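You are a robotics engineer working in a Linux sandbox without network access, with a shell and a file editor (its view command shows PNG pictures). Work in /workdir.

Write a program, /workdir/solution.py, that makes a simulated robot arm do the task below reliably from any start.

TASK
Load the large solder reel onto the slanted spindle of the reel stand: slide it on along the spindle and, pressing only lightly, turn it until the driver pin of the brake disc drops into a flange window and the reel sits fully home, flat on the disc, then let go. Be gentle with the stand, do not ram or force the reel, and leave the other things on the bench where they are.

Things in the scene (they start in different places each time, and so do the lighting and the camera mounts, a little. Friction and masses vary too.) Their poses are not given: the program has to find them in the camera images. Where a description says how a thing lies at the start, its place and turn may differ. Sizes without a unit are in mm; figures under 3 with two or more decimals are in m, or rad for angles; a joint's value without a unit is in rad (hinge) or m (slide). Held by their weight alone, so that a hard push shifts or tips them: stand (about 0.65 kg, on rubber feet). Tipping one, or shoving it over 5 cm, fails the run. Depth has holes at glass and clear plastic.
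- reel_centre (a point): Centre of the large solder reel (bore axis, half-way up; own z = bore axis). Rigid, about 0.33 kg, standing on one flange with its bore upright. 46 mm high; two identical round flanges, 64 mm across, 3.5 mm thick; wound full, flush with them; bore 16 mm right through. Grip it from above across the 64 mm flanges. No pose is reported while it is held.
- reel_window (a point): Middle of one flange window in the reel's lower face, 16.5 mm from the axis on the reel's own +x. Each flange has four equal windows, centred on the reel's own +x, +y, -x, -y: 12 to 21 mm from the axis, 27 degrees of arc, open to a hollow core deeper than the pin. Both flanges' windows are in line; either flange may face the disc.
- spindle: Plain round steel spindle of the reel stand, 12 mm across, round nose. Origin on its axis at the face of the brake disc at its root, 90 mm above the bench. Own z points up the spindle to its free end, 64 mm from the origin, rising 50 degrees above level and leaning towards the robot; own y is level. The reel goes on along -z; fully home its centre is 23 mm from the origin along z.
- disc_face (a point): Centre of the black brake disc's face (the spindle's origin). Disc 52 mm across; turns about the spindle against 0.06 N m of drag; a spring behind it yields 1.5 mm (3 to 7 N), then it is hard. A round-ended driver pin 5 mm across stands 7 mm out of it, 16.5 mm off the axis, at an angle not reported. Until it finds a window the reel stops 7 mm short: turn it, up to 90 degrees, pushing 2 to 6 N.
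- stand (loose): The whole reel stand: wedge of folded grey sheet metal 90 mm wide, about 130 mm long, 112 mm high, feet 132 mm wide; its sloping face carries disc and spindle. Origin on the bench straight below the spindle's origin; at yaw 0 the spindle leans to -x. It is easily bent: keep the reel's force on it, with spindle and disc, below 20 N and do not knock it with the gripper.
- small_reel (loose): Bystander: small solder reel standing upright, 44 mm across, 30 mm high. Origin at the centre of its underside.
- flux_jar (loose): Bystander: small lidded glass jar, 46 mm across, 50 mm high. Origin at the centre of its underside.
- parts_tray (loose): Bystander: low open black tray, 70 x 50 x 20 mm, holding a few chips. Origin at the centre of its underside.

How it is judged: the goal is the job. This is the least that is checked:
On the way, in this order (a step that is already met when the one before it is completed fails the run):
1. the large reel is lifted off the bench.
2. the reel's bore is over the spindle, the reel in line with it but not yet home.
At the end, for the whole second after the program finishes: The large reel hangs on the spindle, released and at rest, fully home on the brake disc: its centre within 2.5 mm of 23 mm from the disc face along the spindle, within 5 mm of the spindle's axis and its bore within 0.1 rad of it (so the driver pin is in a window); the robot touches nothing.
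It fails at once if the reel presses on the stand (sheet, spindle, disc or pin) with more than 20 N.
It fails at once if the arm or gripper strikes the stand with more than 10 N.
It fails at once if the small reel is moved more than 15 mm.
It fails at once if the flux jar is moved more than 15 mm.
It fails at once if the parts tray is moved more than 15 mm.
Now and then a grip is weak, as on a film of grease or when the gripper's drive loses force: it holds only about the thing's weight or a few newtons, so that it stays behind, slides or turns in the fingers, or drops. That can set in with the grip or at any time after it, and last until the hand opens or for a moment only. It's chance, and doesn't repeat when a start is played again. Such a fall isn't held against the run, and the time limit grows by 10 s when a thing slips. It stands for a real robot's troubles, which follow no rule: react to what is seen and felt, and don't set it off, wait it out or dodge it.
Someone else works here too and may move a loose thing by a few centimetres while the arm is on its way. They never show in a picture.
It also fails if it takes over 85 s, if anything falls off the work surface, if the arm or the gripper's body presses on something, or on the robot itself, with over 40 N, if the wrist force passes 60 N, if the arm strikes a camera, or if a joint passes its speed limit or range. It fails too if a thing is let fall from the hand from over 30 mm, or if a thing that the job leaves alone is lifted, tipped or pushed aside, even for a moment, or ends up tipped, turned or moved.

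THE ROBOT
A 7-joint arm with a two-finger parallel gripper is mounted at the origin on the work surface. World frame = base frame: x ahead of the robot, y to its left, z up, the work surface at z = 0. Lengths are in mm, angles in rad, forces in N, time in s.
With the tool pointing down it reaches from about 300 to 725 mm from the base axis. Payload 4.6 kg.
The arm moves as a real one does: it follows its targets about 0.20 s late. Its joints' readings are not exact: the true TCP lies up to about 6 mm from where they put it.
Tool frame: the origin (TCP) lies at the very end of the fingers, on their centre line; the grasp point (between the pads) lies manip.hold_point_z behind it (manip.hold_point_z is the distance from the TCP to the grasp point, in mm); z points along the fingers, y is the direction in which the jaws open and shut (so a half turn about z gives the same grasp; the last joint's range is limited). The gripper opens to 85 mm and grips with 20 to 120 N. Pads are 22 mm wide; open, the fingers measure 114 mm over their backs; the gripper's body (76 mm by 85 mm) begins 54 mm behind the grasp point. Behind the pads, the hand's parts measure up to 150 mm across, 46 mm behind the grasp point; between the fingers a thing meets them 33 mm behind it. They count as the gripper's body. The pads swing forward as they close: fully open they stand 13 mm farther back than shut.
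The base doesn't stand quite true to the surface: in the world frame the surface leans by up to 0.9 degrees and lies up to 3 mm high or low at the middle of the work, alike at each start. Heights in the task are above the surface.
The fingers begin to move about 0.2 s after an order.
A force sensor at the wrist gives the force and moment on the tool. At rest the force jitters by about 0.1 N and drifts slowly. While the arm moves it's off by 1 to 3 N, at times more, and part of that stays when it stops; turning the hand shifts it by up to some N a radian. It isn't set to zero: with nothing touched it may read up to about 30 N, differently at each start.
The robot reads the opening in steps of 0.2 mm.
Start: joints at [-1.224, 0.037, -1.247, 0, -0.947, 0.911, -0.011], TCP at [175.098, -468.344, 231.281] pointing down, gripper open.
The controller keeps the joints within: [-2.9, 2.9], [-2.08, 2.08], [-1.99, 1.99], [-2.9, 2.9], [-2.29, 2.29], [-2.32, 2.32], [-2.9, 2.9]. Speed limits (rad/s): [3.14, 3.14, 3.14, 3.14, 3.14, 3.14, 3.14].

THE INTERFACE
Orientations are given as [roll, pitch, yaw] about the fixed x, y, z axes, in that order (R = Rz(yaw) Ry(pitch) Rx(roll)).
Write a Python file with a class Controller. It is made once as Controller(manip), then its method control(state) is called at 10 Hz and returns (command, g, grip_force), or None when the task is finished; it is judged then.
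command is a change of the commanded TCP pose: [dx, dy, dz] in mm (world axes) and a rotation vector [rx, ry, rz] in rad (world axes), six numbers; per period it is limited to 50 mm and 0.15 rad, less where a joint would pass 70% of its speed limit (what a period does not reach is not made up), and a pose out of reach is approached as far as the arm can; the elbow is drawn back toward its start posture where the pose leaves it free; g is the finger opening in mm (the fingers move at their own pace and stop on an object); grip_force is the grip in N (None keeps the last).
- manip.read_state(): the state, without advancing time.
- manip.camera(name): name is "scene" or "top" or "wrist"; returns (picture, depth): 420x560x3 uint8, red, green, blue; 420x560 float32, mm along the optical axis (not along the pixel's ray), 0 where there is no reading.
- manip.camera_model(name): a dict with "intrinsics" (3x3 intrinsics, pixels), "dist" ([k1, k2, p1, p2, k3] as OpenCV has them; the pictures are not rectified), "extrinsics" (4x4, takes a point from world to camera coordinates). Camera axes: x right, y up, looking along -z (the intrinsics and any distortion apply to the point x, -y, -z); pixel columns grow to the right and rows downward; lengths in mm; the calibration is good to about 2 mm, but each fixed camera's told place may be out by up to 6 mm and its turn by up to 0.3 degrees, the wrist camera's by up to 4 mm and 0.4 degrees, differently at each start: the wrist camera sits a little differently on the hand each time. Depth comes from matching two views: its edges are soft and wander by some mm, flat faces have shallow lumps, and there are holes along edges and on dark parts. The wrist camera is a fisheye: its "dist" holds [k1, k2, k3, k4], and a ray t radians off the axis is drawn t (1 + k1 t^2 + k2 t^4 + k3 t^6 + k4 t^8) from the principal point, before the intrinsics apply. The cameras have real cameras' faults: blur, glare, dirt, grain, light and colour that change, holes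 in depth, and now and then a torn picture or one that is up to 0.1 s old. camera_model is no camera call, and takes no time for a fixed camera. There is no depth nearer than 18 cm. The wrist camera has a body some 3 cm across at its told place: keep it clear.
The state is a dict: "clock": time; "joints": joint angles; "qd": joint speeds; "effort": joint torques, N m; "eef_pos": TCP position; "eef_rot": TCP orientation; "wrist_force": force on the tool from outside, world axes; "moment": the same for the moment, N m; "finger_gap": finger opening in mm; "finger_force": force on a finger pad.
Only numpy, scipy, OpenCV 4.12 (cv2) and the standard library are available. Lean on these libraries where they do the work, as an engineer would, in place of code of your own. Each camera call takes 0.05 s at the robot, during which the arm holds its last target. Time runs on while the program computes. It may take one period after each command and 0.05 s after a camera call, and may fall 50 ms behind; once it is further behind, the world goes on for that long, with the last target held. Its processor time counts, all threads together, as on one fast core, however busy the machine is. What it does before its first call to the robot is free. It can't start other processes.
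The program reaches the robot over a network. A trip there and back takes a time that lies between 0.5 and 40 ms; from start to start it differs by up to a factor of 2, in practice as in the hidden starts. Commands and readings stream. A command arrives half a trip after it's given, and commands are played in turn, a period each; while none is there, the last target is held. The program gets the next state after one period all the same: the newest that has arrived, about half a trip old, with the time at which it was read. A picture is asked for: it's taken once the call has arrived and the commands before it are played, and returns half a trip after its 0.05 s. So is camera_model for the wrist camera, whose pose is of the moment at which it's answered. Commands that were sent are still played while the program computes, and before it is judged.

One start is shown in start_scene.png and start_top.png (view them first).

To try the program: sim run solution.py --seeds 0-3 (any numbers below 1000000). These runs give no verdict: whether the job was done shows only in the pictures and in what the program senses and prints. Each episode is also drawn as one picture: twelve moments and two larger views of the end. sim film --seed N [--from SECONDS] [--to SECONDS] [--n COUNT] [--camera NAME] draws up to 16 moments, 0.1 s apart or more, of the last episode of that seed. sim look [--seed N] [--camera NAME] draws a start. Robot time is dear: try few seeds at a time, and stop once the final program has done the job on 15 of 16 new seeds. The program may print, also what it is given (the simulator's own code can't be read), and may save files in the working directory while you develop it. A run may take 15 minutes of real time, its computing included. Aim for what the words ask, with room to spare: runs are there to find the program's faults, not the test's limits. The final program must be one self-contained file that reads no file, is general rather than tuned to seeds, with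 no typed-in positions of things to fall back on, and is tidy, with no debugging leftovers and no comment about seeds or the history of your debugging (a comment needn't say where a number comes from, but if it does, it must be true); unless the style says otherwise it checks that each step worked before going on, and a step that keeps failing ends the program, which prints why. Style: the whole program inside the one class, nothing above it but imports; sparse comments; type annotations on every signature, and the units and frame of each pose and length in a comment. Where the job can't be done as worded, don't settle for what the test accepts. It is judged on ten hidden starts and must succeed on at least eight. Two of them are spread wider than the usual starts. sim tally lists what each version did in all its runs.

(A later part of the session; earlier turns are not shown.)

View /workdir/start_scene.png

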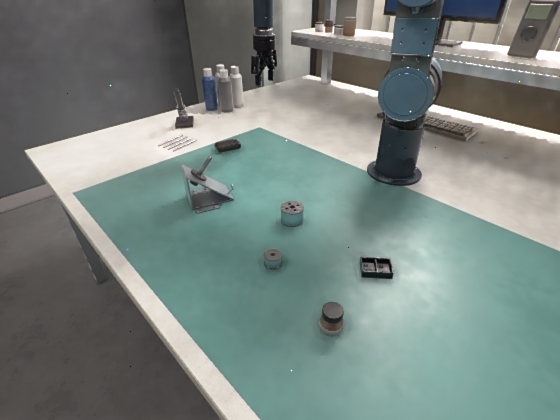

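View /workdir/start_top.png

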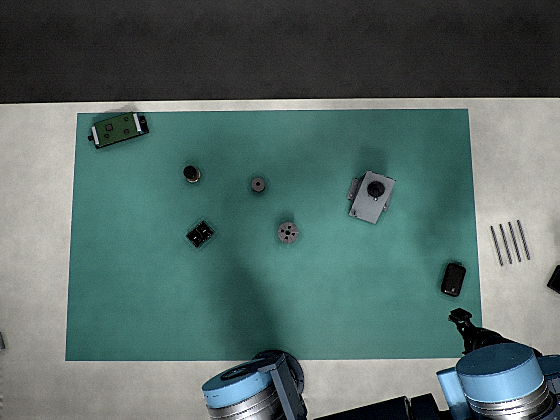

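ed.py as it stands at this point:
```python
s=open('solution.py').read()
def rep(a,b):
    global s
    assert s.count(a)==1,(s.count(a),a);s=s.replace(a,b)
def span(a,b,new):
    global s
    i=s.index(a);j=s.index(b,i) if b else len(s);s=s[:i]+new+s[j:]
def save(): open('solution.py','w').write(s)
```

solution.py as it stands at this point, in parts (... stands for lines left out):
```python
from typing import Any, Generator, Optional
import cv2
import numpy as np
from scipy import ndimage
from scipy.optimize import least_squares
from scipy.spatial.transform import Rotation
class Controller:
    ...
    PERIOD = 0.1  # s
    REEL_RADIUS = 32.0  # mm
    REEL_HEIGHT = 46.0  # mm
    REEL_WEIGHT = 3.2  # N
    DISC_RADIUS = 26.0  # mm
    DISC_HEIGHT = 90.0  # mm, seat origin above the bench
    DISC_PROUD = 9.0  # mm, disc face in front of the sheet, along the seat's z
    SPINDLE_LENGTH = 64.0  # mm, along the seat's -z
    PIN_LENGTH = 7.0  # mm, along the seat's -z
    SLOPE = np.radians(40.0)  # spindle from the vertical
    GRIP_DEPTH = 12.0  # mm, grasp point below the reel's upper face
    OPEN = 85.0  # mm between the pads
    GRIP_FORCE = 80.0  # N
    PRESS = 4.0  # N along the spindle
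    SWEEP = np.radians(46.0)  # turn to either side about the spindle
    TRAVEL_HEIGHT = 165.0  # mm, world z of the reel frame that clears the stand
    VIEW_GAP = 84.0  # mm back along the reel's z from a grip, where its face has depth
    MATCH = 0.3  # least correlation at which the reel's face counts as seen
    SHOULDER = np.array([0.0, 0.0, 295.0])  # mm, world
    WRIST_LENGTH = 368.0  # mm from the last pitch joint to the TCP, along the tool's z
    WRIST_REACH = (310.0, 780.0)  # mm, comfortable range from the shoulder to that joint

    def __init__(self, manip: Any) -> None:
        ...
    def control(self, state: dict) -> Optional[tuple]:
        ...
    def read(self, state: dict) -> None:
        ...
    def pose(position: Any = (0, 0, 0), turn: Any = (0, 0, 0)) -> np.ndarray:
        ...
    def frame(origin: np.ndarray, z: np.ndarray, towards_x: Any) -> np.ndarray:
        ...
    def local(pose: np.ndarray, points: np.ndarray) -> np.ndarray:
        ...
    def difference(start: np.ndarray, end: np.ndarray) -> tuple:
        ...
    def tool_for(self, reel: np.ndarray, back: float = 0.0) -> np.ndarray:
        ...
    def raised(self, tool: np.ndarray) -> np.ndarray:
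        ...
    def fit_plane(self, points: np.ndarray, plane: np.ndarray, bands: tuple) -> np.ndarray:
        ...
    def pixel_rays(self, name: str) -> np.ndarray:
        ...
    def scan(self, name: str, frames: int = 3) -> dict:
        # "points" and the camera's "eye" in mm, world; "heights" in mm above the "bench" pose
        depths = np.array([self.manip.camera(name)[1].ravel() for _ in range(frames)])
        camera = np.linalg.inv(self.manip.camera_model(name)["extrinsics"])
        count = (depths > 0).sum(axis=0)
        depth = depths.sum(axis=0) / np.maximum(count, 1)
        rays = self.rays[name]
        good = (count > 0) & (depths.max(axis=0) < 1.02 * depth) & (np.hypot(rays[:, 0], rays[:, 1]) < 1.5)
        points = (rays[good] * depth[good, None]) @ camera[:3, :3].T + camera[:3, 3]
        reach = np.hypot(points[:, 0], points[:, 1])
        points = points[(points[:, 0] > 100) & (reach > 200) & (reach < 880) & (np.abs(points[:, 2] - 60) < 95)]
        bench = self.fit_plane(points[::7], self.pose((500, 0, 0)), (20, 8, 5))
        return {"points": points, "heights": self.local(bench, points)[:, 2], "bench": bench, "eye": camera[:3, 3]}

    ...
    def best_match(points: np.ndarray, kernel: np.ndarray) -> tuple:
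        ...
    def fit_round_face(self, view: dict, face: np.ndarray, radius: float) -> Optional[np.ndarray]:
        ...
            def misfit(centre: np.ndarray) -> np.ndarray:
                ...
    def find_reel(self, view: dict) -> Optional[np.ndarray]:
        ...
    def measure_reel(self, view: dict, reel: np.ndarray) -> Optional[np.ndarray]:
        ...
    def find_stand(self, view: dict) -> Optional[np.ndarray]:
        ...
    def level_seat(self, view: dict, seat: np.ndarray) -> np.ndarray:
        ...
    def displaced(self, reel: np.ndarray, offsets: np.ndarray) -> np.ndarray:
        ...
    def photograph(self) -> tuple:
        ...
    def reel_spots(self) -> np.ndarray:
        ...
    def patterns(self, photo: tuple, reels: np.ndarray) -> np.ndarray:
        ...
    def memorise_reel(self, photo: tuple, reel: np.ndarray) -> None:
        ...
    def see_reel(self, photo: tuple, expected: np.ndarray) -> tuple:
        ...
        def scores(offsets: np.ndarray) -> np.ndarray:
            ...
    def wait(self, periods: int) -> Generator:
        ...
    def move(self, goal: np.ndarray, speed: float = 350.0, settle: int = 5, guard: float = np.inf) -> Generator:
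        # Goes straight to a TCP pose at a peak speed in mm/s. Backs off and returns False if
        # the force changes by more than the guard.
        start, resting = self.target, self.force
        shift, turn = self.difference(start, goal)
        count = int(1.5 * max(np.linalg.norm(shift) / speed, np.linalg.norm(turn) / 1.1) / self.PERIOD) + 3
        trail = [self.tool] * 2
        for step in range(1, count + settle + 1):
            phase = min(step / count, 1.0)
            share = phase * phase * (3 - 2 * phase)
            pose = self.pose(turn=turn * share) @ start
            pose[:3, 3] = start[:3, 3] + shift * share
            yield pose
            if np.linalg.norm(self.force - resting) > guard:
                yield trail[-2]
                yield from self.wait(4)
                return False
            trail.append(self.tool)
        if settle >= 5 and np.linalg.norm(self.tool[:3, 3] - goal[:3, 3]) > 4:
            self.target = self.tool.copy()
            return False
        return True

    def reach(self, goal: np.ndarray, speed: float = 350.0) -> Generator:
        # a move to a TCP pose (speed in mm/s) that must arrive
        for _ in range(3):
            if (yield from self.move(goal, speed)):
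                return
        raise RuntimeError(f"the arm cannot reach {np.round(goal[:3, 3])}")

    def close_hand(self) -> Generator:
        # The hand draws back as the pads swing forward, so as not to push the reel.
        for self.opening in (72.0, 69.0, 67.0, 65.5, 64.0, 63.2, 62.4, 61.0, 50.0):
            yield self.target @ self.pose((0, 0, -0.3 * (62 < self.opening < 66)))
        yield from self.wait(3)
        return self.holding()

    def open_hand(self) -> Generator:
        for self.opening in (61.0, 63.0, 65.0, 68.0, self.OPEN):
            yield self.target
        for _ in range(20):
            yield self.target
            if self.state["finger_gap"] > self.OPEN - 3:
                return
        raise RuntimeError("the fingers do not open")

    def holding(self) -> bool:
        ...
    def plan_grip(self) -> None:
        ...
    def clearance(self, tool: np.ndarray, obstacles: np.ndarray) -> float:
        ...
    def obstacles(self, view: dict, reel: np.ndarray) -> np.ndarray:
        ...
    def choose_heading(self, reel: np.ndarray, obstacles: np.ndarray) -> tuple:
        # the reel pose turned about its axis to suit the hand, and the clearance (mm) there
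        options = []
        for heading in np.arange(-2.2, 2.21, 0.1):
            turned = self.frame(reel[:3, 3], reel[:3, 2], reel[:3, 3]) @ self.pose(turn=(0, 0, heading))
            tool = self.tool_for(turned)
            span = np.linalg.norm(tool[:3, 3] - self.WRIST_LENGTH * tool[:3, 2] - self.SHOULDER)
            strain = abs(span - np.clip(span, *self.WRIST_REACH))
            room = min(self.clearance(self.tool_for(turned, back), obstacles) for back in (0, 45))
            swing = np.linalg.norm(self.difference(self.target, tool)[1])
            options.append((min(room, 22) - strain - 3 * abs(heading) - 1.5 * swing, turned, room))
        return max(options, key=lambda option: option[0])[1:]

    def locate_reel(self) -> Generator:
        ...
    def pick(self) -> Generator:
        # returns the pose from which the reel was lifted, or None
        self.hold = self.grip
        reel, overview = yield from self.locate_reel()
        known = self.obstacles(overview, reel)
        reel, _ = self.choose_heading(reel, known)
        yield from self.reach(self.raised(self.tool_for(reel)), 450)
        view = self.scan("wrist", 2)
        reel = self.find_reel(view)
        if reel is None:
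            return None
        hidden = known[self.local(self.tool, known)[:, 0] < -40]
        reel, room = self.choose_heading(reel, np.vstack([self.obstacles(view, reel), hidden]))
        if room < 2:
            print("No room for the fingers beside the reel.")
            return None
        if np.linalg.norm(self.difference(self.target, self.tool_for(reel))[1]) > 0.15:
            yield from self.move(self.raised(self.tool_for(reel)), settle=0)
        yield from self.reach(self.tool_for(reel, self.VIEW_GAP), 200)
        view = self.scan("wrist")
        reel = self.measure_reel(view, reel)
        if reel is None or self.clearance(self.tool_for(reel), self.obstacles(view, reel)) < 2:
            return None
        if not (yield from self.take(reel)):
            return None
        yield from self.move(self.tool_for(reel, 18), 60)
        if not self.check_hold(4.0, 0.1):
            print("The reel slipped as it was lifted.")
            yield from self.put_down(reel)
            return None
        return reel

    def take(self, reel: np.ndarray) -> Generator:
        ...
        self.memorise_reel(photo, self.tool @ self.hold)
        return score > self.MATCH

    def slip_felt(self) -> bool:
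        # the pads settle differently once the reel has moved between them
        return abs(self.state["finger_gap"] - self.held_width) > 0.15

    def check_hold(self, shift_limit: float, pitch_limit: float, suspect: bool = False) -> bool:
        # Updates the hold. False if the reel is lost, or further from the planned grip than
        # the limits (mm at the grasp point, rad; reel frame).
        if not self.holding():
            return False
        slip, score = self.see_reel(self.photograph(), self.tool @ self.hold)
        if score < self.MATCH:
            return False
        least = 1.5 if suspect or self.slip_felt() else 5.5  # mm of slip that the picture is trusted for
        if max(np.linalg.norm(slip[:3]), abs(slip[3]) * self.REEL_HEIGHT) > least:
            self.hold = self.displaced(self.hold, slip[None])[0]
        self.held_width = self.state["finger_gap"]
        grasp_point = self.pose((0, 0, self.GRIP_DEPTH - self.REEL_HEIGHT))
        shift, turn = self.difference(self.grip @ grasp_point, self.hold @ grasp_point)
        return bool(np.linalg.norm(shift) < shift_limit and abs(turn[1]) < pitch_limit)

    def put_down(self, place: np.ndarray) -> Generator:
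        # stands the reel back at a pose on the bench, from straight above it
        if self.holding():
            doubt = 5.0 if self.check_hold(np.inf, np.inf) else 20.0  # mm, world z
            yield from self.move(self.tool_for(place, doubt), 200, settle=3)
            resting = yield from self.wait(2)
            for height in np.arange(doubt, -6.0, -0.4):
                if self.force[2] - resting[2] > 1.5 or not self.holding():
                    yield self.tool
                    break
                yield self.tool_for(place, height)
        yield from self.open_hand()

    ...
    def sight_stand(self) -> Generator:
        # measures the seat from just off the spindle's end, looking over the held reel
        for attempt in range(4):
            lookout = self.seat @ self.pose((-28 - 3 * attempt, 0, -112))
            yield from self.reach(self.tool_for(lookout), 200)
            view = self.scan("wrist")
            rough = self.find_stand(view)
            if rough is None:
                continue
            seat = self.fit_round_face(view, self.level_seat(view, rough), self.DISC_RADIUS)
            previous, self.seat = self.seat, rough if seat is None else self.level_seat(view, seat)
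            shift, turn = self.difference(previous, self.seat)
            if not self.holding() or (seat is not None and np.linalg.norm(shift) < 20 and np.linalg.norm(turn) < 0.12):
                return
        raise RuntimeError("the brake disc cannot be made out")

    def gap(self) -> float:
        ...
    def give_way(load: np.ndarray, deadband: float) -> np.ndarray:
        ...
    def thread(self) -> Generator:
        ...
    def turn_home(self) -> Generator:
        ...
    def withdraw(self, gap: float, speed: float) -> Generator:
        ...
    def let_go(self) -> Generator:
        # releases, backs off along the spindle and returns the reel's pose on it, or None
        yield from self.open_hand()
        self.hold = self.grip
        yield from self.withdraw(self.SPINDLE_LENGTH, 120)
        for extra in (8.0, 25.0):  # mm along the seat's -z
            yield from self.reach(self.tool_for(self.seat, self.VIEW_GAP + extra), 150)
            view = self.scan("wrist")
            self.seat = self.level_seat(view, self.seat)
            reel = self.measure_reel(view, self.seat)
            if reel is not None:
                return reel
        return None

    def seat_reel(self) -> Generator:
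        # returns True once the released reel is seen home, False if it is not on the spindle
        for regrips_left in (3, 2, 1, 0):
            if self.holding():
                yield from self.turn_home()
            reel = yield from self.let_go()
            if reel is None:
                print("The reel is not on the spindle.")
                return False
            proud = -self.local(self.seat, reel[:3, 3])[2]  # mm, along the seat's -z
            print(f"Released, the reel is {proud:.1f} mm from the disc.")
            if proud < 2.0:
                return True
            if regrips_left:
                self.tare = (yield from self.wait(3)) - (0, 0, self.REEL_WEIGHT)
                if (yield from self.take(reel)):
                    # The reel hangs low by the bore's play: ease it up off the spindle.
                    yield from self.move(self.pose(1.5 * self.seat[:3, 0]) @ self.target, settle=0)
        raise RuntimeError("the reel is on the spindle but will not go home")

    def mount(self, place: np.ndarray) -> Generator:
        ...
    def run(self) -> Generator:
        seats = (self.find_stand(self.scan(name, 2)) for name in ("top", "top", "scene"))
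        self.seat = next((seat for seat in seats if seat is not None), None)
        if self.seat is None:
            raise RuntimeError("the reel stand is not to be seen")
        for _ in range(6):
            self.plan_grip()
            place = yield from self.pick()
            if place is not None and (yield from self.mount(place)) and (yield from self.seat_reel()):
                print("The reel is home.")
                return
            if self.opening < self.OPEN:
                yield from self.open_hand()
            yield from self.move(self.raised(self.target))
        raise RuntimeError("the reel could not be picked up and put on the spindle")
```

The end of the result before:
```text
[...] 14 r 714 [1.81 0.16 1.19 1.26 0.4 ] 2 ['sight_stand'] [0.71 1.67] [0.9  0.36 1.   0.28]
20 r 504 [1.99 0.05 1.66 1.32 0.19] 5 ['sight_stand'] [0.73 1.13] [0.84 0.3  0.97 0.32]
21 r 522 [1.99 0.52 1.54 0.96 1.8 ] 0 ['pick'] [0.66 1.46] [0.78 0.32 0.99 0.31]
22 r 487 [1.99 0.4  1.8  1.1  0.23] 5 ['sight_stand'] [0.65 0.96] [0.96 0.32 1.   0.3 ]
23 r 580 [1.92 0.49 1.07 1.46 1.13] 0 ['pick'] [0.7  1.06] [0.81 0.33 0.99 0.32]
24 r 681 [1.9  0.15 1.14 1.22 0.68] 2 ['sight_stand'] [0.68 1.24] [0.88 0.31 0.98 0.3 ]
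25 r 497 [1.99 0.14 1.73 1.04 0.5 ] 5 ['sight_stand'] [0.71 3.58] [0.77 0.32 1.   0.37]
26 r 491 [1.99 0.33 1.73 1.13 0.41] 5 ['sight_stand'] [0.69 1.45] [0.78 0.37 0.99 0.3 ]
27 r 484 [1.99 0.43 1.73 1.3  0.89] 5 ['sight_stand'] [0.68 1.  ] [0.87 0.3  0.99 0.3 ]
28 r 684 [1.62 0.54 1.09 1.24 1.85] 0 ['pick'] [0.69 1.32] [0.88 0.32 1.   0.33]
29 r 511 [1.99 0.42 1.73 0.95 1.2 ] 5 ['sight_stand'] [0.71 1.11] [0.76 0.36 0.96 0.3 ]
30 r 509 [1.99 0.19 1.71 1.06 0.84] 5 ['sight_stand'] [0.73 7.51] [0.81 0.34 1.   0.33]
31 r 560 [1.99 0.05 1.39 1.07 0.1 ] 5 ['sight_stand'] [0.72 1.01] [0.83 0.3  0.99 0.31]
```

```bash
cd /workdir; python3 - <<'E'
from ed import *
rep("np.linalg.norm(turn) / 1.1)","np.linalg.norm(turn) / turn_rate)")
rep('''        count = int(1.5 *''','''        turn_rate = np.interp(speed, (200, 350), (0.65, 1.1))  # rad/s
        count = int(1.5 *''')
rep('''        if settle >= 5 and np.linalg.norm(self.tool[:3, 3] - goal[:3, 3]) > 4:
            self.target = self.tool.copy()
            return False
''','')
rep('''            if (yield from self.move(goal, speed)):
                return
''','''            yield from self.move(goal, speed)
            for _ in range(2):
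                shift, turn = self.difference(self.tool, goal)
                if np.linalg.norm(shift) < 1.8 and np.linalg.norm(turn) < 0.008:
                    return
                yield from self.wait(3)
            # What the controller cut from a command is not made up: go on from where the arm is.
            self.target = self.tool.copy()
''')
rep('''        # Goes straight to a TCP pose at a peak speed in mm/s. Backs off and returns False if
        # the force changes by more than the guard.''','''        # Goes straight to a TCP pose at a peak speed in mm/s, then waits `settle` periods.
        # Backs off and returns False if the force changes by more than the guard (N).''')
rep('''            span = np.linalg.norm(tool[:3, 3] - self.WRIST_LENGTH * tool[:3, 2] - self.SHOULDER)
            strain = abs(span - np.clip(span, *self.WRIST_REACH))
''','''            wrists = np.array([tool, self.raised(tool)]) @ [0, 0, -self.WRIST_LENGTH, 1]  # mm, world
            spans = np.linalg.norm(wrists[:, :3] - self.SHOULDER, axis=1)
            strain = np.abs(spans - np.clip(spans, *self.WRIST_REACH)).max()
''')
rep("return max(options, key=lambda option: option[0])[1:]","return options[np.argmax([option[0] for option in options])][1:]")
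rep("VIEW_GAP = 84.0","VIEW_GAP = 88.0")
rep("self.fit_plane(points[::7], self.pose((500, 0, 0)),","self.fit_plane(points[::7], np.eye(4),")
rep('''        if score < self.MATCH:
            return False
        least = 1.5 if suspect or self.slip_felt() else 5.5  # mm of slip that the picture is trusted for
''','''        suspect = suspect or self.slip_felt()
        if score < self.MATCH:
            return not suspect
        least = 1.5 if suspect else 5.5  # mm, reel frame: smaller slips are taken for noise
''')
rep("self.check_hold(np.inf, np.inf) else","self.check_hold(np.inf, np.inf, suspect=True) else")
rep("self.check_hold(4.0, 0.1):","self.check_hold(4.0, 0.1, suspect=True):")
rep("pitch_limit: float, suspect: bool = False)","pitch_limit: float, suspect: bool)")
rep('''        for self.opening in (72.0, 69.0, 67.0, 65.5, 64.0, 63.2, 62.4, 61.0, 50.0):
            yield self.target @ self.pose((0, 0, -0.3 * (62 < self.opening < 66)))
''','''        for play in (8.0, 5.0, 3.0, 1.5, 0.0, -0.8, -1.6, -3.0, -14.0):  # mm over the reel's width
            self.opening = 2 * self.REEL_RADIUS + play
            yield self.target @ self.pose((0, 0, -0.3 if abs(play) < 2 else 0))
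''')
rep('''        for self.opening in (61.0, 63.0, 65.0, 68.0, self.OPEN):
            yield self.target
''','''        for play in (-3.0, -1.0, 1.0, 4.0) if self.holding() else ():  # mm over the reel's width
            self.opening = 2 * self.REEL_RADIUS + play
            yield self.target
        self.opening = self.OPEN
''')
rep('''            if self.opening < self.OPEN:
                yield from self.open_hand()
''','''            yield from self.open_hand()
''')
rep('''        if reel is None:
            return None
        hidden''','''        if reel is None:
            print("The reel is not where it was seen.")
            return None
        hidden''')
rep('''        if reel is None or self.clearance(self.tool_for(reel), self.obstacles(view, reel)) < 2:
            return None
        if not (yield from self.take(reel)):
''','''        if reel is None or self.clearance(self.tool_for(reel), self.obstacles(view, reel)) < 2:
            print("The close view shows no free reel.")
            return None
        if not (yield from self.take(reel)):
            print("The grip missed.")
''')
rep("            lookout = self.seat @ self.pose((-28 - 3 * attempt, 0, -112))\n","            lookout = self.seat @ self.pose((-28 - 3 * attempt, 0, -112))  # offset in mm, seat frame\n")
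rep('''            if not self.holding() or (seat is not None and np.linalg.norm(shift) < 20 and np.linalg.norm(turn) < 0.12):
''','''            well_placed = np.linalg.norm(shift) < 20 and np.linalg.norm(turn) < 0.12
            if (seat is not None and well_placed) or not self.holding():
''')
save()
E
cat solution.py; awk 'length>120' solution.py
```

```bash
cd /workdir; sim run solution.py --seeds 100-107
```

```text
from typing import Any, Generator, Optional

import cv2
import numpy as np
from scipy import ndimage
from scipy.optimize import least_squares
from scipy.spatial.transform import Rotation


class Controller:
    """Loads the large solder reel onto the slanted spindle of the reel stand.

    Lengths are in mm, angles in rad, forces in N, times in s. Poses are 4x4 matrices, and
    poses and points are in the world frame unless a comment names another.
    Reel frame: origin at the centre of the leading (lower) face, z out of that face,
    x towards the wrist camera's side.
    Seat frame: origin at the centre of the disc's face, z into the disc, x up the slope.
    Steps are generators that yield one commanded TCP pose a period.
    """

    PERIOD = 0.1  # s
    REEL_RADIUS = 32.0  # mm
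    REEL_HEIGHT = 46.0  # mm
    REEL_WEIGHT = 3.2  # N
    DISC_RADIUS = 26.0  # mm
    DISC_HEIGHT = 90.0  # mm, seat origin above the bench
    DISC_PROUD = 9.0  # mm, disc face in front of the sheet, along the seat's z
    SPINDLE_LENGTH = 64.0  # mm, along the seat's -z
    PIN_LENGTH = 7.0  # mm, along the seat's -z
    SLOPE = np.radians(40.0)  # spindle from the vertical
    GRIP_DEPTH = 12.0  # mm, grasp point below the reel's upper face
    OPEN = 85.0  # mm between the pads
    GRIP_FORCE = 80.0  # N
    PRESS = 4.0  # N along the spindle
    SWEEP = np.radians(46.0)  # turn to either side about the spindle
    TRAVEL_HEIGHT = 165.0  # mm, world z of the reel frame that clears the stand
    VIEW_GAP = 88.0  # mm back along the reel's z from a grip, where its face has depth
    MATCH = 0.3  # least correlation at which the reel's face counts as seen
    SHOULDER = np.array([0.0, 0.0, 295.0])  # mm, world
    WRIST_LENGTH = 368.0  # mm from the last pitch joint to the TCP, along the tool's z
    WRIST_REACH = (310.0, 780.0)  # mm, comfortable range from the shoulder to that joint

    def __init__(self, manip: Any) -> None:
        self.manip = manip
        self.rays = {name: self.pixel_rays(name) for name in ("top", "scene", "wrist")}
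        self.read(manip.read_state())
        self.target = self.tool.copy()  # commanded TCP pose
        self.park = self.tool.copy()  # TCP pose that leaves the bench in view
        self.opening = self.OPEN
        self.grip = np.eye(4)  # planned reel pose, tool frame
        self.hold = np.eye(4)  # present reel pose, tool frame
        self.held_width = 0.0  # mm between the pads when the hold was last checked
        self.spots = self.reel_spots()
        self.pattern = np.zeros(0)  # look of the reel at its spots
        self.tare = np.zeros(3)  # wrist force with the stand untouched, world axes
        self.seat = np.eye(4)  # seat pose
        self.steps = self.run()

    def control(self, state: dict) -> Optional[tuple]:
        self.read(state)
        try:
            pose = next(self.steps)
        except StopIteration:
            return None
        except RuntimeError as reason:
            print(f"Stopped: {reason}")
            return None
        command = np.concatenate(self.difference(self.target, pose))
        self.target = pose
        return command, self.opening, self.GRIP_FORCE

    def read(self, state: dict) -> None:
        self.state = state
        self.tool = self.pose(state["eef_pos"], Rotation.from_euler("xyz", state["eef_rot"]).as_rotvec())
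        self.force = np.array(state["wrist_force"])

    # ---- Geometry ----

    @staticmethod
    def pose(position: Any = (0, 0, 0), turn: Any = (0, 0, 0)) -> np.ndarray:
        # position in mm and turn as a rotation vector, both in the parent frame
        matrix = np.eye(4)
        matrix[:3, :3] = Rotation.from_rotvec(turn).as_matrix()
        matrix[:3, 3] = position
        return matrix

    @staticmethod
    def frame(origin: np.ndarray, z: np.ndarray, towards_x: Any) -> np.ndarray:
        # origin in mm, world; z a unit vector, world
        y = np.cross(z, towards_x)
        y /= np.linalg.norm(y)
        return np.vstack([np.column_stack([np.cross(y, z), y, z, origin]), [0, 0, 0, 1]])

    @staticmethod
    def local(pose: np.ndarray, points: np.ndarray) -> np.ndarray:
        # world points to the pose's own frame, mm
        return (points - pose[:3, 3]) @ pose[:3, :3]

    @staticmethod
    def difference(start: np.ndarray, end: np.ndarray) -> tuple:
        # shift (mm) and rotation vector between two poses, world axes
        return end[:3, 3] - start[:3, 3], Rotation.from_matrix(end[:3, :3] @ start[:3, :3].T).as_rotvec()

    def tool_for(self, reel: np.ndarray, back: float = 0.0) -> np.ndarray:
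        # TCP pose that holds the reel `back` mm short of a pose, along that pose's z
        return reel @ self.pose((0, 0, -back)) @ np.linalg.inv(self.hold)

    def raised(self, tool: np.ndarray) -> np.ndarray:
        # the TCP pose at travel height over the given one
        high = tool.copy()
        high[2, 3] = self.TRAVEL_HEIGHT + self.grip[2, 3]
        return high

    def fit_plane(self, points: np.ndarray, plane: np.ndarray, bands: tuple) -> np.ndarray:
        # refines the xy plane of a pose on the world points within ever narrower bands (mm)
        for band in bands:
            near = points[np.abs(self.local(plane, points)[:, 2]) < band]
            if len(near) < 50:
                break
            centre = near.mean(axis=0)
            normal = np.linalg.eigh(np.cov(near.T))[1][:, 0]
            normal *= np.sign(normal @ plane[:3, 2])
            origin = plane[:3, 3] + normal * ((centre - plane[:3, 3]) @ normal)
            plane = self.frame(origin, normal, plane[:3, 0])
        return plane

    # ---- Seeing ----

    def pixel_rays(self, name: str) -> np.ndarray:
        # each pixel's point at 1 mm of depth, camera frame
        model = self.manip.camera_model(name)
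        pixels = np.dstack(np.meshgrid(np.arange(560.0), np.arange(420.0))).reshape(-1, 1, 2)
        undistort = cv2.fisheye.undistortPoints if name == "wrist" else cv2.undistortPoints
        x, y = undistort(pixels, np.array(model["intrinsics"]), np.array(model["dist"]))[:, 0].T
        return np.column_stack([x, -y, -np.ones_like(x)])

    def scan(self, name: str, frames: int = 3) -> dict:
        # "points" and the camera's "eye" in mm, world; "heights" in mm above the "bench" pose
        depths = np.array([self.manip.camera(name)[1].ravel() for _ in range(frames)])
        camera = np.linalg.inv(self.manip.camera_model(name)["extrinsics"])
        count = (depths > 0).sum(axis=0)
        depth = depths.sum(axis=0) / np.maximum(count, 1)
        rays = self.rays[name]
        good = (count > 0) & (depths.max(axis=0) < 1.02 * depth) & (np.hypot(rays[:, 0], rays[:, 1]) < 1.5)
        points = (rays[good] * depth[good, None]) @ camera[:3, :3].T + camera[:3, 3]
        reach = np.hypot(points[:, 0], points[:, 1])
        points = points[(points[:, 0] > 100) & (reach > 200) & (reach < 880) & (np.abs(points[:, 2] - 60) < 95)]
        bench = self.fit_plane(points[::7], np.eye(4), (20, 8, 5))
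        return {"points": points, "heights": self.local(bench, points)[:, 2], "bench": bench, "eye": camera[:3, 3]}

    @staticmethod
    def best_match(points: np.ndarray, kernel: np.ndarray) -> tuple:
        # world xy (mm) and score of the best match of a kernel on the points' 3 mm plan view
        edges = np.arange(-900.0, 901.0, 3.0)
        plan = (np.histogram2d(points[:, 0], points[:, 1], (edges, edges))[0] > 0).astype(np.float32)
        score = cv2.filter2D(cv2.morphologyEx(plan, cv2.MORPH_CLOSE, np.ones((3, 3))), -1, kernel)
        return edges[list(np.unravel_index(score.argmax(), score.shape))] + 1.5, float(score.max())

    def fit_round_face(self, view: dict, face: np.ndarray, radius: float) -> Optional[np.ndarray]:
        # centres a pose (z into the face) on a raised round face of the given radius (mm)
        for band in (14.0, 7.0, 5.0):
            points, eye = self.local(face, view["points"]), self.local(face, view["eye"])
            points = points[points[:, 2] > -4]
            crossing = eye[:2] + (points - eye)[:, :2] * (eye[2] / (eye[2] - points[:, 2:]))
            rim = np.abs(np.linalg.norm(crossing, axis=1) - radius) < band
            crossing, on_face = crossing[rim], points[rim, 2] < 2.5
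            if min(on_face.sum(), (~on_face).sum()) < 12:
                return None

            def misfit(centre: np.ndarray) -> np.ndarray:
                inside = radius - np.linalg.norm(crossing - centre, axis=1)
                return 0.5 + 0.5 * np.tanh(3 * inside / band) - on_face

            fit = least_squares(misfit, np.zeros(2))
            face = face @ self.pose((*fit.x, 0))
        return face if np.mean(np.abs(fit.fun) > 0.6) < 0.15 else None

    def find_reel(self, view: dict) -> Optional[np.ndarray]:
        # rough pose of the reel standing on the bench
        radius = 3.0 * np.hypot(*np.mgrid[-15:16, -15:16])
        flange, around = (radius > 23) & (radius < 31), (radius > 35) & (radius < 44)
        level = view["points"][np.abs(view["heights"] - self.REEL_HEIGHT + 1) < 9]
        centre, score = self.best_match(level, flange / flange.sum() - around / around.sum())
        if score < 0.5:
            return None
        bench = view["bench"]
        foot = bench @ [*self.local(bench, np.append(centre, self.REEL_HEIGHT))[:2], 0, 1]
        return self.frame(foot[:3], -bench[:3, 2], foot[:3])

    def measure_reel(self, view: dict, reel: np.ndarray) -> Optional[np.ndarray]:
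        # refines a reel pose, keeping its axes, on the upper face in a wrist scan
        face = reel @ self.pose((0, 0, -self.REEL_HEIGHT))
        points = self.local(face, view["points"])
        flange = (np.abs(np.hypot(points[:, 0], points[:, 1]) - 22) < 7) & (np.abs(points[:, 2] + 8) < 20)
        if flange.sum() < 40:
            return None
        face = self.fit_round_face(view, face @ self.pose((0, 0, np.median(points[flange, 2]))), self.REEL_RADIUS)
        return None if face is None else face @ self.pose((0, 0, self.REEL_HEIGHT))

    def find_stand(self, view: dict) -> Optional[np.ndarray]:
        # rough seat pose, from the sloping sheet
        points, heights = view["points"], view["heights"]
        patch = (3.0 * np.hypot(*np.mgrid[-15:16, -15:16]) < 45).astype(float)
        ahead = points[:, 0] > 0.6 * np.abs(points[:, 1])
        centre, _ = self.best_match(points[ahead & (heights > 66) & (heights < 118)], patch)
        near = (np.linalg.norm(points[:, :2] - centre, axis=1) < 95) & (heights > 20) & (heights < 118)
        if near.sum() < 300:
            return None
        sheet, floor = points[near], np.mean(points[near, 2] - heights[near])
        yaws = np.arange(-1.8, 1.8, 0.03)
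        axes = np.sin(self.SLOPE) * np.column_stack([np.cos(yaws), np.sin(yaws), 0 * yaws])
        axes[:, 2] = -np.cos(self.SLOPE)
        along = axes @ (sheet - sheet.mean(axis=0)).T
        counts = np.array([np.histogram(row, 81, (-40.5, 40.5))[0] for row in along], float)
        counts = ndimage.gaussian_filter1d(counts, 2.0, axis=1)
        best, level = np.unravel_index(counts.argmax(), counts.shape)
        flat = sheet[np.abs(along[best] - (level - 40)) < 5]
        if len(flat) < 200:
            return None
        plane = self.frame(flat.mean(axis=0), axes[best], (0, 0, 1))
        middle = np.percentile(self.local(plane, flat)[:, 1], (4, 96)).mean()
        seat = plane @ self.pose((0, middle, -self.DISC_PROUD))
        return seat @ self.pose(((floor + self.DISC_HEIGHT - seat[2, 3]) / seat[2, 0], 0, 0))

    def level_seat(self, view: dict, seat: np.ndarray) -> np.ndarray:
        # refines a seat pose's axis, and its place along it, on the sheet in a wrist scan
        points = self.local(seat, view["points"])
        bare = (np.abs(points[:, 0] + 25) < 65) & (np.abs(points[:, 1]) < 41)
        bare &= np.hypot(points[:, 0], points[:, 1]) > self.DISC_RADIUS + 4
        sheet = self.fit_plane(view["points"][bare], seat @ self.pose((0, 0, self.DISC_PROUD)), (6, 3, 1.5))
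        return sheet @ self.pose((0, 0, -self.DISC_PROUD))

    def displaced(self, reel: np.ndarray, offsets: np.ndarray) -> np.ndarray:
        # reel poses after offsets [x, y, z (mm), pitch, spin about the grasp point], reel frame
        pivot = np.array([0, 0, self.GRIP_DEPTH - self.REEL_HEIGHT])
        change = np.tile(np.eye(4), (len(offsets), 1, 1))
        change[:, :3, :3] = Rotation.from_euler("YZ", offsets[:, 3:]).as_matrix()
        change[:, :3, 3] = offsets[:, :3] + pivot - change[:, :3, :3] @ pivot
        return reel @ change

    def photograph(self) -> tuple:
        # the wrist picture's fine detail, freed of shading, and the camera's model
        picture = np.mean([self.manip.camera("wrist")[0] for _ in range(3)], axis=(0, 3), dtype=np.float32)
        model = self.manip.camera_model("wrist")
        grey = np.log(picture + 20)
        detail = cv2.GaussianBlur(grey, (0, 0), 0.8) - cv2.GaussianBlur(grey, (0, 0), 2.2)
        return detail / np.sqrt(cv2.GaussianBlur(detail ** 2, (0, 0), 3) + 1e-4), model

    def reel_spots(self) -> np.ndarray:
        # 4xN points on the upper face and the lower flange's near rim, mm, reel frame
        face = [(x, y, -self.REEL_HEIGHT, 1) for x in range(-30, 31, 2) for y in range(-24, 25, 2)
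                if np.hypot(x, y) < self.REEL_RADIUS - 3]
        rim = [(self.REEL_RADIUS * np.cos(angle), self.REEL_RADIUS * np.sin(angle), z, 1)
               for angle in np.linspace(-0.9, 0.9, 30) for z in (-7, -5, -3, -1.5)]
        return np.array(face + rim).T

    def patterns(self, photo: tuple, reels: np.ndarray) -> np.ndarray:
        # the detail at the reel's spots, as a unit vector, for each of several reel poses
        detail, model = photo
        points = np.diag([1, -1, -1, 1]) @ model["extrinsics"] @ reels @ self.spots
        flat = (points[:, :2] / points[:, 2:3]).transpose(0, 2, 1).reshape(-1, 1, 2)
        pixels = cv2.fisheye.distortPoints(flat, np.array(model["intrinsics"]), np.array(model["dist"]))
        patterns = cv2.remap(detail, pixels.reshape(len(reels), -1, 2).astype(np.float32), None, cv2.INTER_LINEAR)
        return patterns / (np.linalg.norm(patterns, axis=1, keepdims=True) + 1e-6)

    def memorise_reel(self, photo: tuple, reel: np.ndarray) -> None:
        self.pattern = self.patterns(photo, reel[None])[0]

    def see_reel(self, photo: tuple, expected: np.ndarray) -> tuple:
        # Where it is too near for depth, finds the memorised reel. Returns its offset (see
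        # displaced) from the expected reel pose, and the correlation there.
        def scores(offsets: np.ndarray) -> np.ndarray:
            match = self.patterns(photo, self.displaced(expected, offsets)) @ self.pattern
            return match - 0.06 * np.tanh(np.linalg.norm(offsets * (1, 0, 1, 30, 0), axis=1) / 8)

        random = np.random.default_rng(0)
        offsets = np.vstack([random.normal(size=(250, 5)) * (1.5, 2.5, 1.5, 0.02, 0.03),
                             random.normal(size=(900, 5)) * (5, 0.5, 8, 0.25, 0.08)])
< truncated lines 279-369 >
... None] - boxes[:, 0]) - boxes[:, 1]
        distance = np.linalg.norm(np.maximum(beyond, 0), axis=2) + np.minimum(beyond.max(axis=2), 0)
        return float(np.partition(distance.min(axis=1), 4)[4])

    def obstacles(self, view: dict, reel: np.ndarray) -> np.ndarray:
        # world points (mm) of the things round a reel pose
        distance = np.linalg.norm(view["points"][:, :2] - reel[:2, 3], axis=1)
        return view["points"][(view["heights"] > 14) & (distance > self.REEL_RADIUS + 11) & (distance < 190)]

    def choose_heading(self, reel: np.ndarray, obstacles: np.ndarray) -> tuple:
        # the reel pose turned about its axis to suit the hand, and the clearance (mm) there
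        options = []
        for heading in np.arange(-2.2, 2.21, 0.1):
            turned = self.frame(reel[:3, 3], reel[:3, 2], reel[:3, 3]) @ self.pose(turn=(0, 0, heading))
            tool = self.tool_for(turned)
            wrists = np.array([tool, self.raised(tool)]) @ [0, 0, -self.WRIST_LENGTH, 1]  # mm, world
            spans = np.linalg.norm(wrists[:, :3] - self.SHOULDER, axis=1)
            strain = np.abs(spans - np.clip(spans, *self.WRIST_REACH)).max()
            room = min(self.clearance(self.tool_for(turned, back), obstacles) for back in (0, 45))
            swing = np.linalg.norm(self.difference(self.target, tool)[1])
            options.append((min(room, 22) - strain - 3 * abs(heading) - 1.5 * swing, turned, room))
        return options[np.argmax([option[0] for option in options])][1:]

    def locate_reel(self) -> Generator:
        # returns the reel's rough pose and the scan that showed it
        for _ in range(2):
            parked = np.allclose(self.target, self.park)
            for name in ("top", "scene") if parked else ("wrist", "top", "scene"):
                view = self.scan(name, 2)
                reel = self.find_reel(view)
                if reel is not None:
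                    return reel, view
            yield from self.move(self.park)
        raise RuntimeError("the large reel is not to be seen standing on the bench")

    def pick(self) -> Generator:
        # returns the pose from which the reel was lifted, or None
        self.hold = self.grip
        reel, overview = yield from self.locate_reel()
        known = self.obstacles(overview, reel)
        reel, _ = self.choose_heading(reel, known)
        yield from self.reach(self.raised(self.tool_for(reel)), 450)
        view = self.scan("wrist", 2)
        reel = self.find_reel(view)
        if reel is None:
            print("The reel is not where it was seen.")
            return None
        hidden = known[self.local(self.tool, known)[:, 0] < -40]
        reel, room = self.choose_heading(reel, np.vstack([self.obstacles(view, reel), hidden]))
        if room < 2:
            print("No room for the fingers beside the reel.")
            return None
        if np.linalg.norm(self.difference(self.target, self.tool_for(reel))[1]) > 0.15:
            yield from self.move(self.raised(self.tool_for(reel)), settle=0)
        yield from self.reach(self.tool_for(reel, self.VIEW_GAP), 200)
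        view = self.scan("wrist")
        reel = self.measure_reel(view, reel)
        if reel is None or self.clearance(self.tool_for(reel), self.obstacles(view, reel)) < 2:
            print("The close view shows no free reel.")
            return None
        if not (yield from self.take(reel)):
            print("The grip missed.")
            return None
        yield from self.move(self.tool_for(reel, 18), 60)
        if not self.check_hold(4.0, 0.1, suspect=True):
            print("The reel slipped as it was lifted.")
            yield from self.put_down(reel)
            return None
        return reel

    def take(self, reel: np.ndarray) -> Generator:
        # comes in along the axis of a reel pose and grips; returns whether the reel is held
        self.hold = self.grip
        self.memorise_reel(self.photograph(), reel)
        short = 26.0  # mm along the reel's z: the open fingertips are still clear of it
        if not (yield from self.move(self.tool_for(reel, short), 120, settle=4, guard=10)):
            return False
        offset, score = self.see_reel(self.photograph(), reel)
        if score < self.MATCH or np.linalg.norm(offset[:2]) > 5:
            return False
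        if not (yield from self.move(self.tool_for(reel), 45, settle=4, guard=7)):
            return False
        self.memorise_reel(self.photograph(), reel)
        if not (yield from self.close_hand()):
            return False
        # The jaws centre the reel, so it shifts by the camera's sideways error.
        photo = self.photograph()
        offset, score = self.see_reel(photo, reel)
        gripped = self.displaced(reel, offset[None])[0]
        self.hold = np.linalg.inv(self.tool) @ self.frame(gripped[:3, 3], gripped[:3, 2], reel[:3, 0])
        self.grip[1, 3] = self.hold[1, 3]
        self.held_width = self.state["finger_gap"]
        self.memorise_reel(photo, self.tool @ self.hold)
        return score > self.MATCH

    def slip_felt(self) -> bool:
        # the pads settle differently once the reel has moved between them
        return abs(self.state["finger_gap"] - self.held_width) > 0.15

    def check_hold(self, shift_limit: float, pitch_limit: float, suspect: bool) -> bool:
        # Updates the hold. False if the reel is lost, or further from the planned grip than
        # the limits (mm at the grasp point, rad; reel frame).
        if not self.holding():
            return False
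        slip, score = self.see_reel(self.photograph(), self.tool @ self.hold)
        suspect = suspect or self.slip_felt()
        if score < self.MATCH:
            return not suspect
        least = 1.5 if suspect else 5.5  # mm, reel frame: smaller slips are taken for noise
        if max(np.linalg.norm(slip[:3]), abs(slip[3]) * self.REEL_HEIGHT) > least:
            self.hold = self.displaced(self.hold, slip[None])[0]
        self.held_width = self.state["finger_gap"]
        grasp_point = self.pose((0, 0, self.GRIP_DEPTH - self.REEL_HEIGHT))
        shift, turn = self.difference(self.grip @ grasp_point, self.hold @ grasp_point)
        return bool(np.linalg.norm(shift) < shift_limit and abs(turn[1]) < pitch_limit)

    def put_down(self, place: np.ndarray) -> Generator:
        # stands the reel back at a pose on the bench, from straight above it
        if self.holding():
            doubt = 5.0 if self.check_hold(np.inf, np.inf, suspect=True) else 20.0  # mm, world z
            yield from self.move(self.tool_for(place, doubt), 200, settle=3)
            resting = yield from self.wait(2)
            for height in np.arange(doubt, -6.0, -0.4):
                if self.force[2] - resting[2] > 1.5 or not self.holding():
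                    yield self.tool
                    break
                yield self.tool_for(place, height)
        yield from self.open_hand()

    # ---- Loading ----

    def sight_stand(self) -> Generator:
        # measures the seat from just off the spindle's end, looking over the held reel
        for attempt in range(4):
            lookout = self.seat @ self.pose((-28 - 3 * attempt, 0, -112))  # offset in mm, seat frame
            yield from self.reach(self.tool_for(lookout), 200)
            view = self.scan("wrist")
            rough = self.find_stand(view)
            if rough is None:
                continue
            seat = self.fit_round_face(view, self.level_seat(view, rough), self.DISC_RADIUS)
            previous, self.seat = self.seat, rough if seat is None else self.level_seat(view, seat)
            shift, turn = self.difference(previous, self.seat)
            well_placed = np.linalg.norm(shift) < 20 and np.linalg.norm(turn) < 0.12
            if (seat is not None and well_placed) or not self.holding():
                return
        raise RuntimeError("the brake disc cannot be made out")

    def gap(self) -> float:
        # mm from the held reel's leading face to the disc, along the seat's z
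        return float(-self.local(self.seat, (self.tool @ self.hold)[:3, 3])[2])

    @staticmethod
    def give_way(load: np.ndarray, deadband: float) -> np.ndarray:
        # one period's sideways step (mm) under a load (N), both in the seat frame
        size = np.linalg.norm(load[:2])
        return load[:2] / max(size, 1e-6) * np.clip(0.1 * (size - deadband), 0, 0.35)

    def thread(self) -> Generator:
        # slides the reel on to just short of the pin; returns whether it is on the spindle
        gap, side = self.SPINDLE_LENGTH + 16, np.zeros(2)  # mm, seat frame
        if not (yield from self.move(self.tool_for(self.seat, gap), 70, settle=3, guard=6)):
            return False
        self.tare = yield from self.wait(3)
        blocked = 0
        while gap > self.PIN_LENGTH + 4 and self.holding() and blocked < 20:
            load = (self.force - self.tare) @ self.seat[:3, :3]
            if self.slip_felt() and gap > self.SPINDLE_LENGTH - 2:
                return False
            side += self.give_way(load, 1.0)
            # mm/s: slow at the spindle's nose and towards the pin
            speed = np.interp(gap - self.SPINDLE_LENGTH, (-44, -34, -10, -6, 3, 7), (8, 15, 15, 5, 5, 10))
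            if -load[2] > self.PRESS:
                gap = max(gap + 0.05, self.gap() - 0.2)
            else:
                gap -= speed * self.PERIOD * np.clip((self.PRESS + 0.5 - np.linalg.norm(load)) / 3, 0.1, 1)
            blocked += -load[2] > 2.5
            yield self.tool_for(self.seat @ self.pose((*side, -gap)))
        return self.gap() < (self.SPINDLE_LENGTH / 2 if self.holding() else self.SPINDLE_LENGTH)

    def turn_home(self) -> Generator:
        # presses lightly and turns to and fro until the reel has gone in over the pin
        start = np.linalg.inv(self.seat) @ self.target @ self.hold  # reel pose, seat frame
        side, gap = start[:2, 3].copy(), -start[2, 3]
        angle, direction, rate, reversals, seated, push = 0.0, 1.0, 0.0, 0, 0, 0.0
        riding = self.PIN_LENGTH - 0.5  # mm, the gap with the reel on the pin's end
        for _ in range(220):
            load = (self.force - self.tare) @ self.seat[:3, :3]
            push = 0.4 * push - 0.6 * load[2]
            if push > self.PRESS - 0.5:
                riding = max(riding, self.gap())
            over_pin = self.gap() < riding - 4
            seated = seated + 1 if over_pin and push > self.PRESS - 1 else 0
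            if seated >= 6 or reversals > 2 or gap < -6 or not self.holding():
                break
            side += self.give_way(load, 2.0)
            gap -= np.clip(0.08 * (self.PRESS + load[2]), -0.6, 0.35)
            rate = min(rate + 0.1, 0.3) if push > 2.2 and not over_pin else 0.0  # rad/s
            angle += direction * rate * self.PERIOD
            if direction * angle > self.SWEEP:
                direction, reversals, rate = -direction, reversals + 1, -0.1
            yield self.tool_for(self.seat @ self.pose((*side, -gap), (0, 0, angle)))

    def withdraw(self, gap: float, speed: float) -> Generator:
        # backs off along the spindle to a gap (mm, seat frame), at a peak speed in mm/s
        yield from self.move(self.pose(self.seat[:3, 2] * (self.gap() - gap)) @ self.target, speed, settle=0)

    def let_go(self) -> Generator:
        # releases, backs off along the spindle and returns the reel's pose on it, or None
        yield from self.open_hand()
        self.hold = self.grip
        yield from self.withdraw(self.SPINDLE_LENGTH, 120)
        for extra in (8.0, 25.0):  # mm along the seat's -z
            yield from self.reach(self.tool_for(self.seat, self.VIEW_GAP + extra), 150)
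            view = self.scan("wrist")
            self.seat = self.level_seat(view, self.seat)
            reel = self.measure_reel(view, self.seat)
            if reel is not None:
                return reel
        return None

    def seat_reel(self) -> Generator:
        # returns True once the released reel is seen home, False if it is not on the spindle
        for regrips_left in (3, 2, 1, 0):
            if self.holding():
                yield from self.turn_home()
            reel = yield from self.let_go()
            if reel is None:
                print("The reel is not on the spindle.")
                return False
            proud = -self.local(self.seat, reel[:3, 3])[2]  # mm, along the seat's -z
            print(f"Released, the reel is {proud:.1f} mm from the disc.")
            if proud < 2.0:
                return True
            if regrips_left:
                self.tare = (yield from self.wait(3)) - (0, 0, self.REEL_WEIGHT)
                if (yield from self.take(reel)):
                    # The reel hangs low by the bore's play: ease it up off the spindle.
                    yield from self.move(self.pose(1.5 * self.seat[:3, 0]) @ self.target, settle=0)
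        raise RuntimeError("the reel is on the spindle but will not go home")

    def mount(self, place: np.ndarray) -> Generator:
        # carries the reel from a pose on the bench onto the spindle; returns whether it is on
        lifted = self.raised(self.target)
        before = (self.seat @ [-30, 0, -130, 1])[:3]  # mm, world
        upright = self.raised(self.tool_for(self.frame(before, np.array([0, 0, -1.0]), self.seat[:3, 0])))
        yield from self.move(lifted, settle=1)
        if not self.slip_felt():
            yield from self.move(upright, settle=0)
            for attempt in range(3):
                if self.holding():
                    yield from self.sight_stand()
                if not self.check_hold(11.0, 0.26, suspect=attempt > 0):
                    break
                if (yield from self.thread()):
                    return True
                print("The reel did not slide onto the spindle.")
                yield from self.withdraw(self.SPINDLE_LENGTH + 30, 50)
            yield from self.move(upright, settle=0)
            if self.holding():
                yield from self.move(lifted, settle=0)
        print("Starting afresh from the bench.")
        yield from self.wait(3)
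        yield from self.put_down(place)
        return False

    def run(self) -> Generator:
        seats = (self.find_stand(self.scan(name, 2)) for name in ("top", "top", "scene"))
        self.seat = next((seat for seat in seats if seat is not None), None)
        if self.seat is None:
            raise RuntimeError("the reel stand is not to be seen")
        for _ in range(6):
            self.plan_grip()
            place = yield from self.pick()
            if place is not None and (yield from self.mount(place)) and (yield from self.seat_reel()):
                print("The reel is home.")
                return
            yield from self.open_hand()
            yield from self.move(self.raised(self.target))
        raise RuntimeError("the reel could not be picked up and put on the spindle")
```

```text
seed 100: ran (38.71 s, 0.53 s of it while the program computed)
  peaks (forces smoothed over 0.04 s; joint_speed as a share of its limit): {'wrist_N': 7.11, 'joint_speed': 0.36}
  printed:
    Released, the reel is -0.1 mm from the disc.
    The reel is home.
seed 101: ran (40.68 s, 0.46 s of it while the program computed)
  peaks (forces smoothed over 0.04 s; joint_speed as a share of its limit): {'wrist_N': 7.11, 'joint_speed': 0.3}
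  printed:
    Released, the reel is -0.1 mm from the disc.
    The reel is home.
seed 102: ran (44.21 s, 0.16 s of it while the program computed)
  peaks (forces smoothed over 0.04 s; joint_speed as a share of its limit): {'wrist_N': 6.8, 'joint_speed': 0.32}; upsets: ['reel was moved 26 mm at 2.8 s']
  printed:
    Released, the reel is -0.0 mm from the disc.
    The reel is home.
seed 103: ran (50.97 s, 0.59 s of it while the program computed)
  peaks (forces smoothed over 0.04 s; joint_speed as a share of its limit): {'wrist_N': 6.74, 'joint_speed': 0.32}; upsets: ['reel was moved 18 mm at 2.1 s']
  printed:
    The reel slipped as it was lifted.
    Released, the reel is 0.0 mm from the disc.
    The reel is home.
seed 104: ran (37.12 s, 0.25 s of it while the program computed)
  peaks (forces smoothed over 0.04 s; joint_speed as a share of its limit): {'wrist_N': 6.22, 'joint_speed': 0.32}
  printed:
    Released, the reel is -0.1 mm from the disc.
    The reel is home.
seed 105: ran (34.78 s, 0.2 s of it while the program computed)
  peaks (forces smoothed over 0.04 s; joint_speed as a share of its limit): {'wrist_N': 6.85, 'joint_speed': 0.34}; upsets: ['reel was moved 29 mm at 2.3 s']
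  printed:
    Released, the reel is -0.1 mm from the disc.
    The reel is home.
seed 106: ran (36.88 s, 0.58 s of it while the program computed)
  peaks (forces smoothed over 0.04 s; joint_speed as a share of its limit): {'wrist_N': 3.47, 'joint_speed': 0.4}
  printed:
    Released, the reel is -0.1 mm from the disc.
    The reel is home.
seed 107: ran (36.98 s, 0.44 s of it while the program computed)
  peaks (forces smoothed over 0.04 s; joint_speed as a share of its limit): {'wrist_N': 3.77, 'joint_speed': 0.43}
  printed:
    Released, the reel is 0.0 mm from the disc.
    The reel is home.
seed 100 drawn, picture: /workdir/pics/film_46_100.png
seed 101 drawn, picture: /workdir/pics/film_46_101.png
seed 102 drawn, picture: /workdir/pics/film_46_102.png
seed 103 drawn, picture: /workdir/pics/film_46_103.png
seed 104 drawn, picture: /workdir/pics/film_46_104.png
seed 105 drawn, picture: /workdir/pics/film_46_105.png
seed 106 drawn, picture: /workdir/pics/film_46_106.png
seed 107 drawn, picture: /workdir/pics/film_46_107.png
8 run
```

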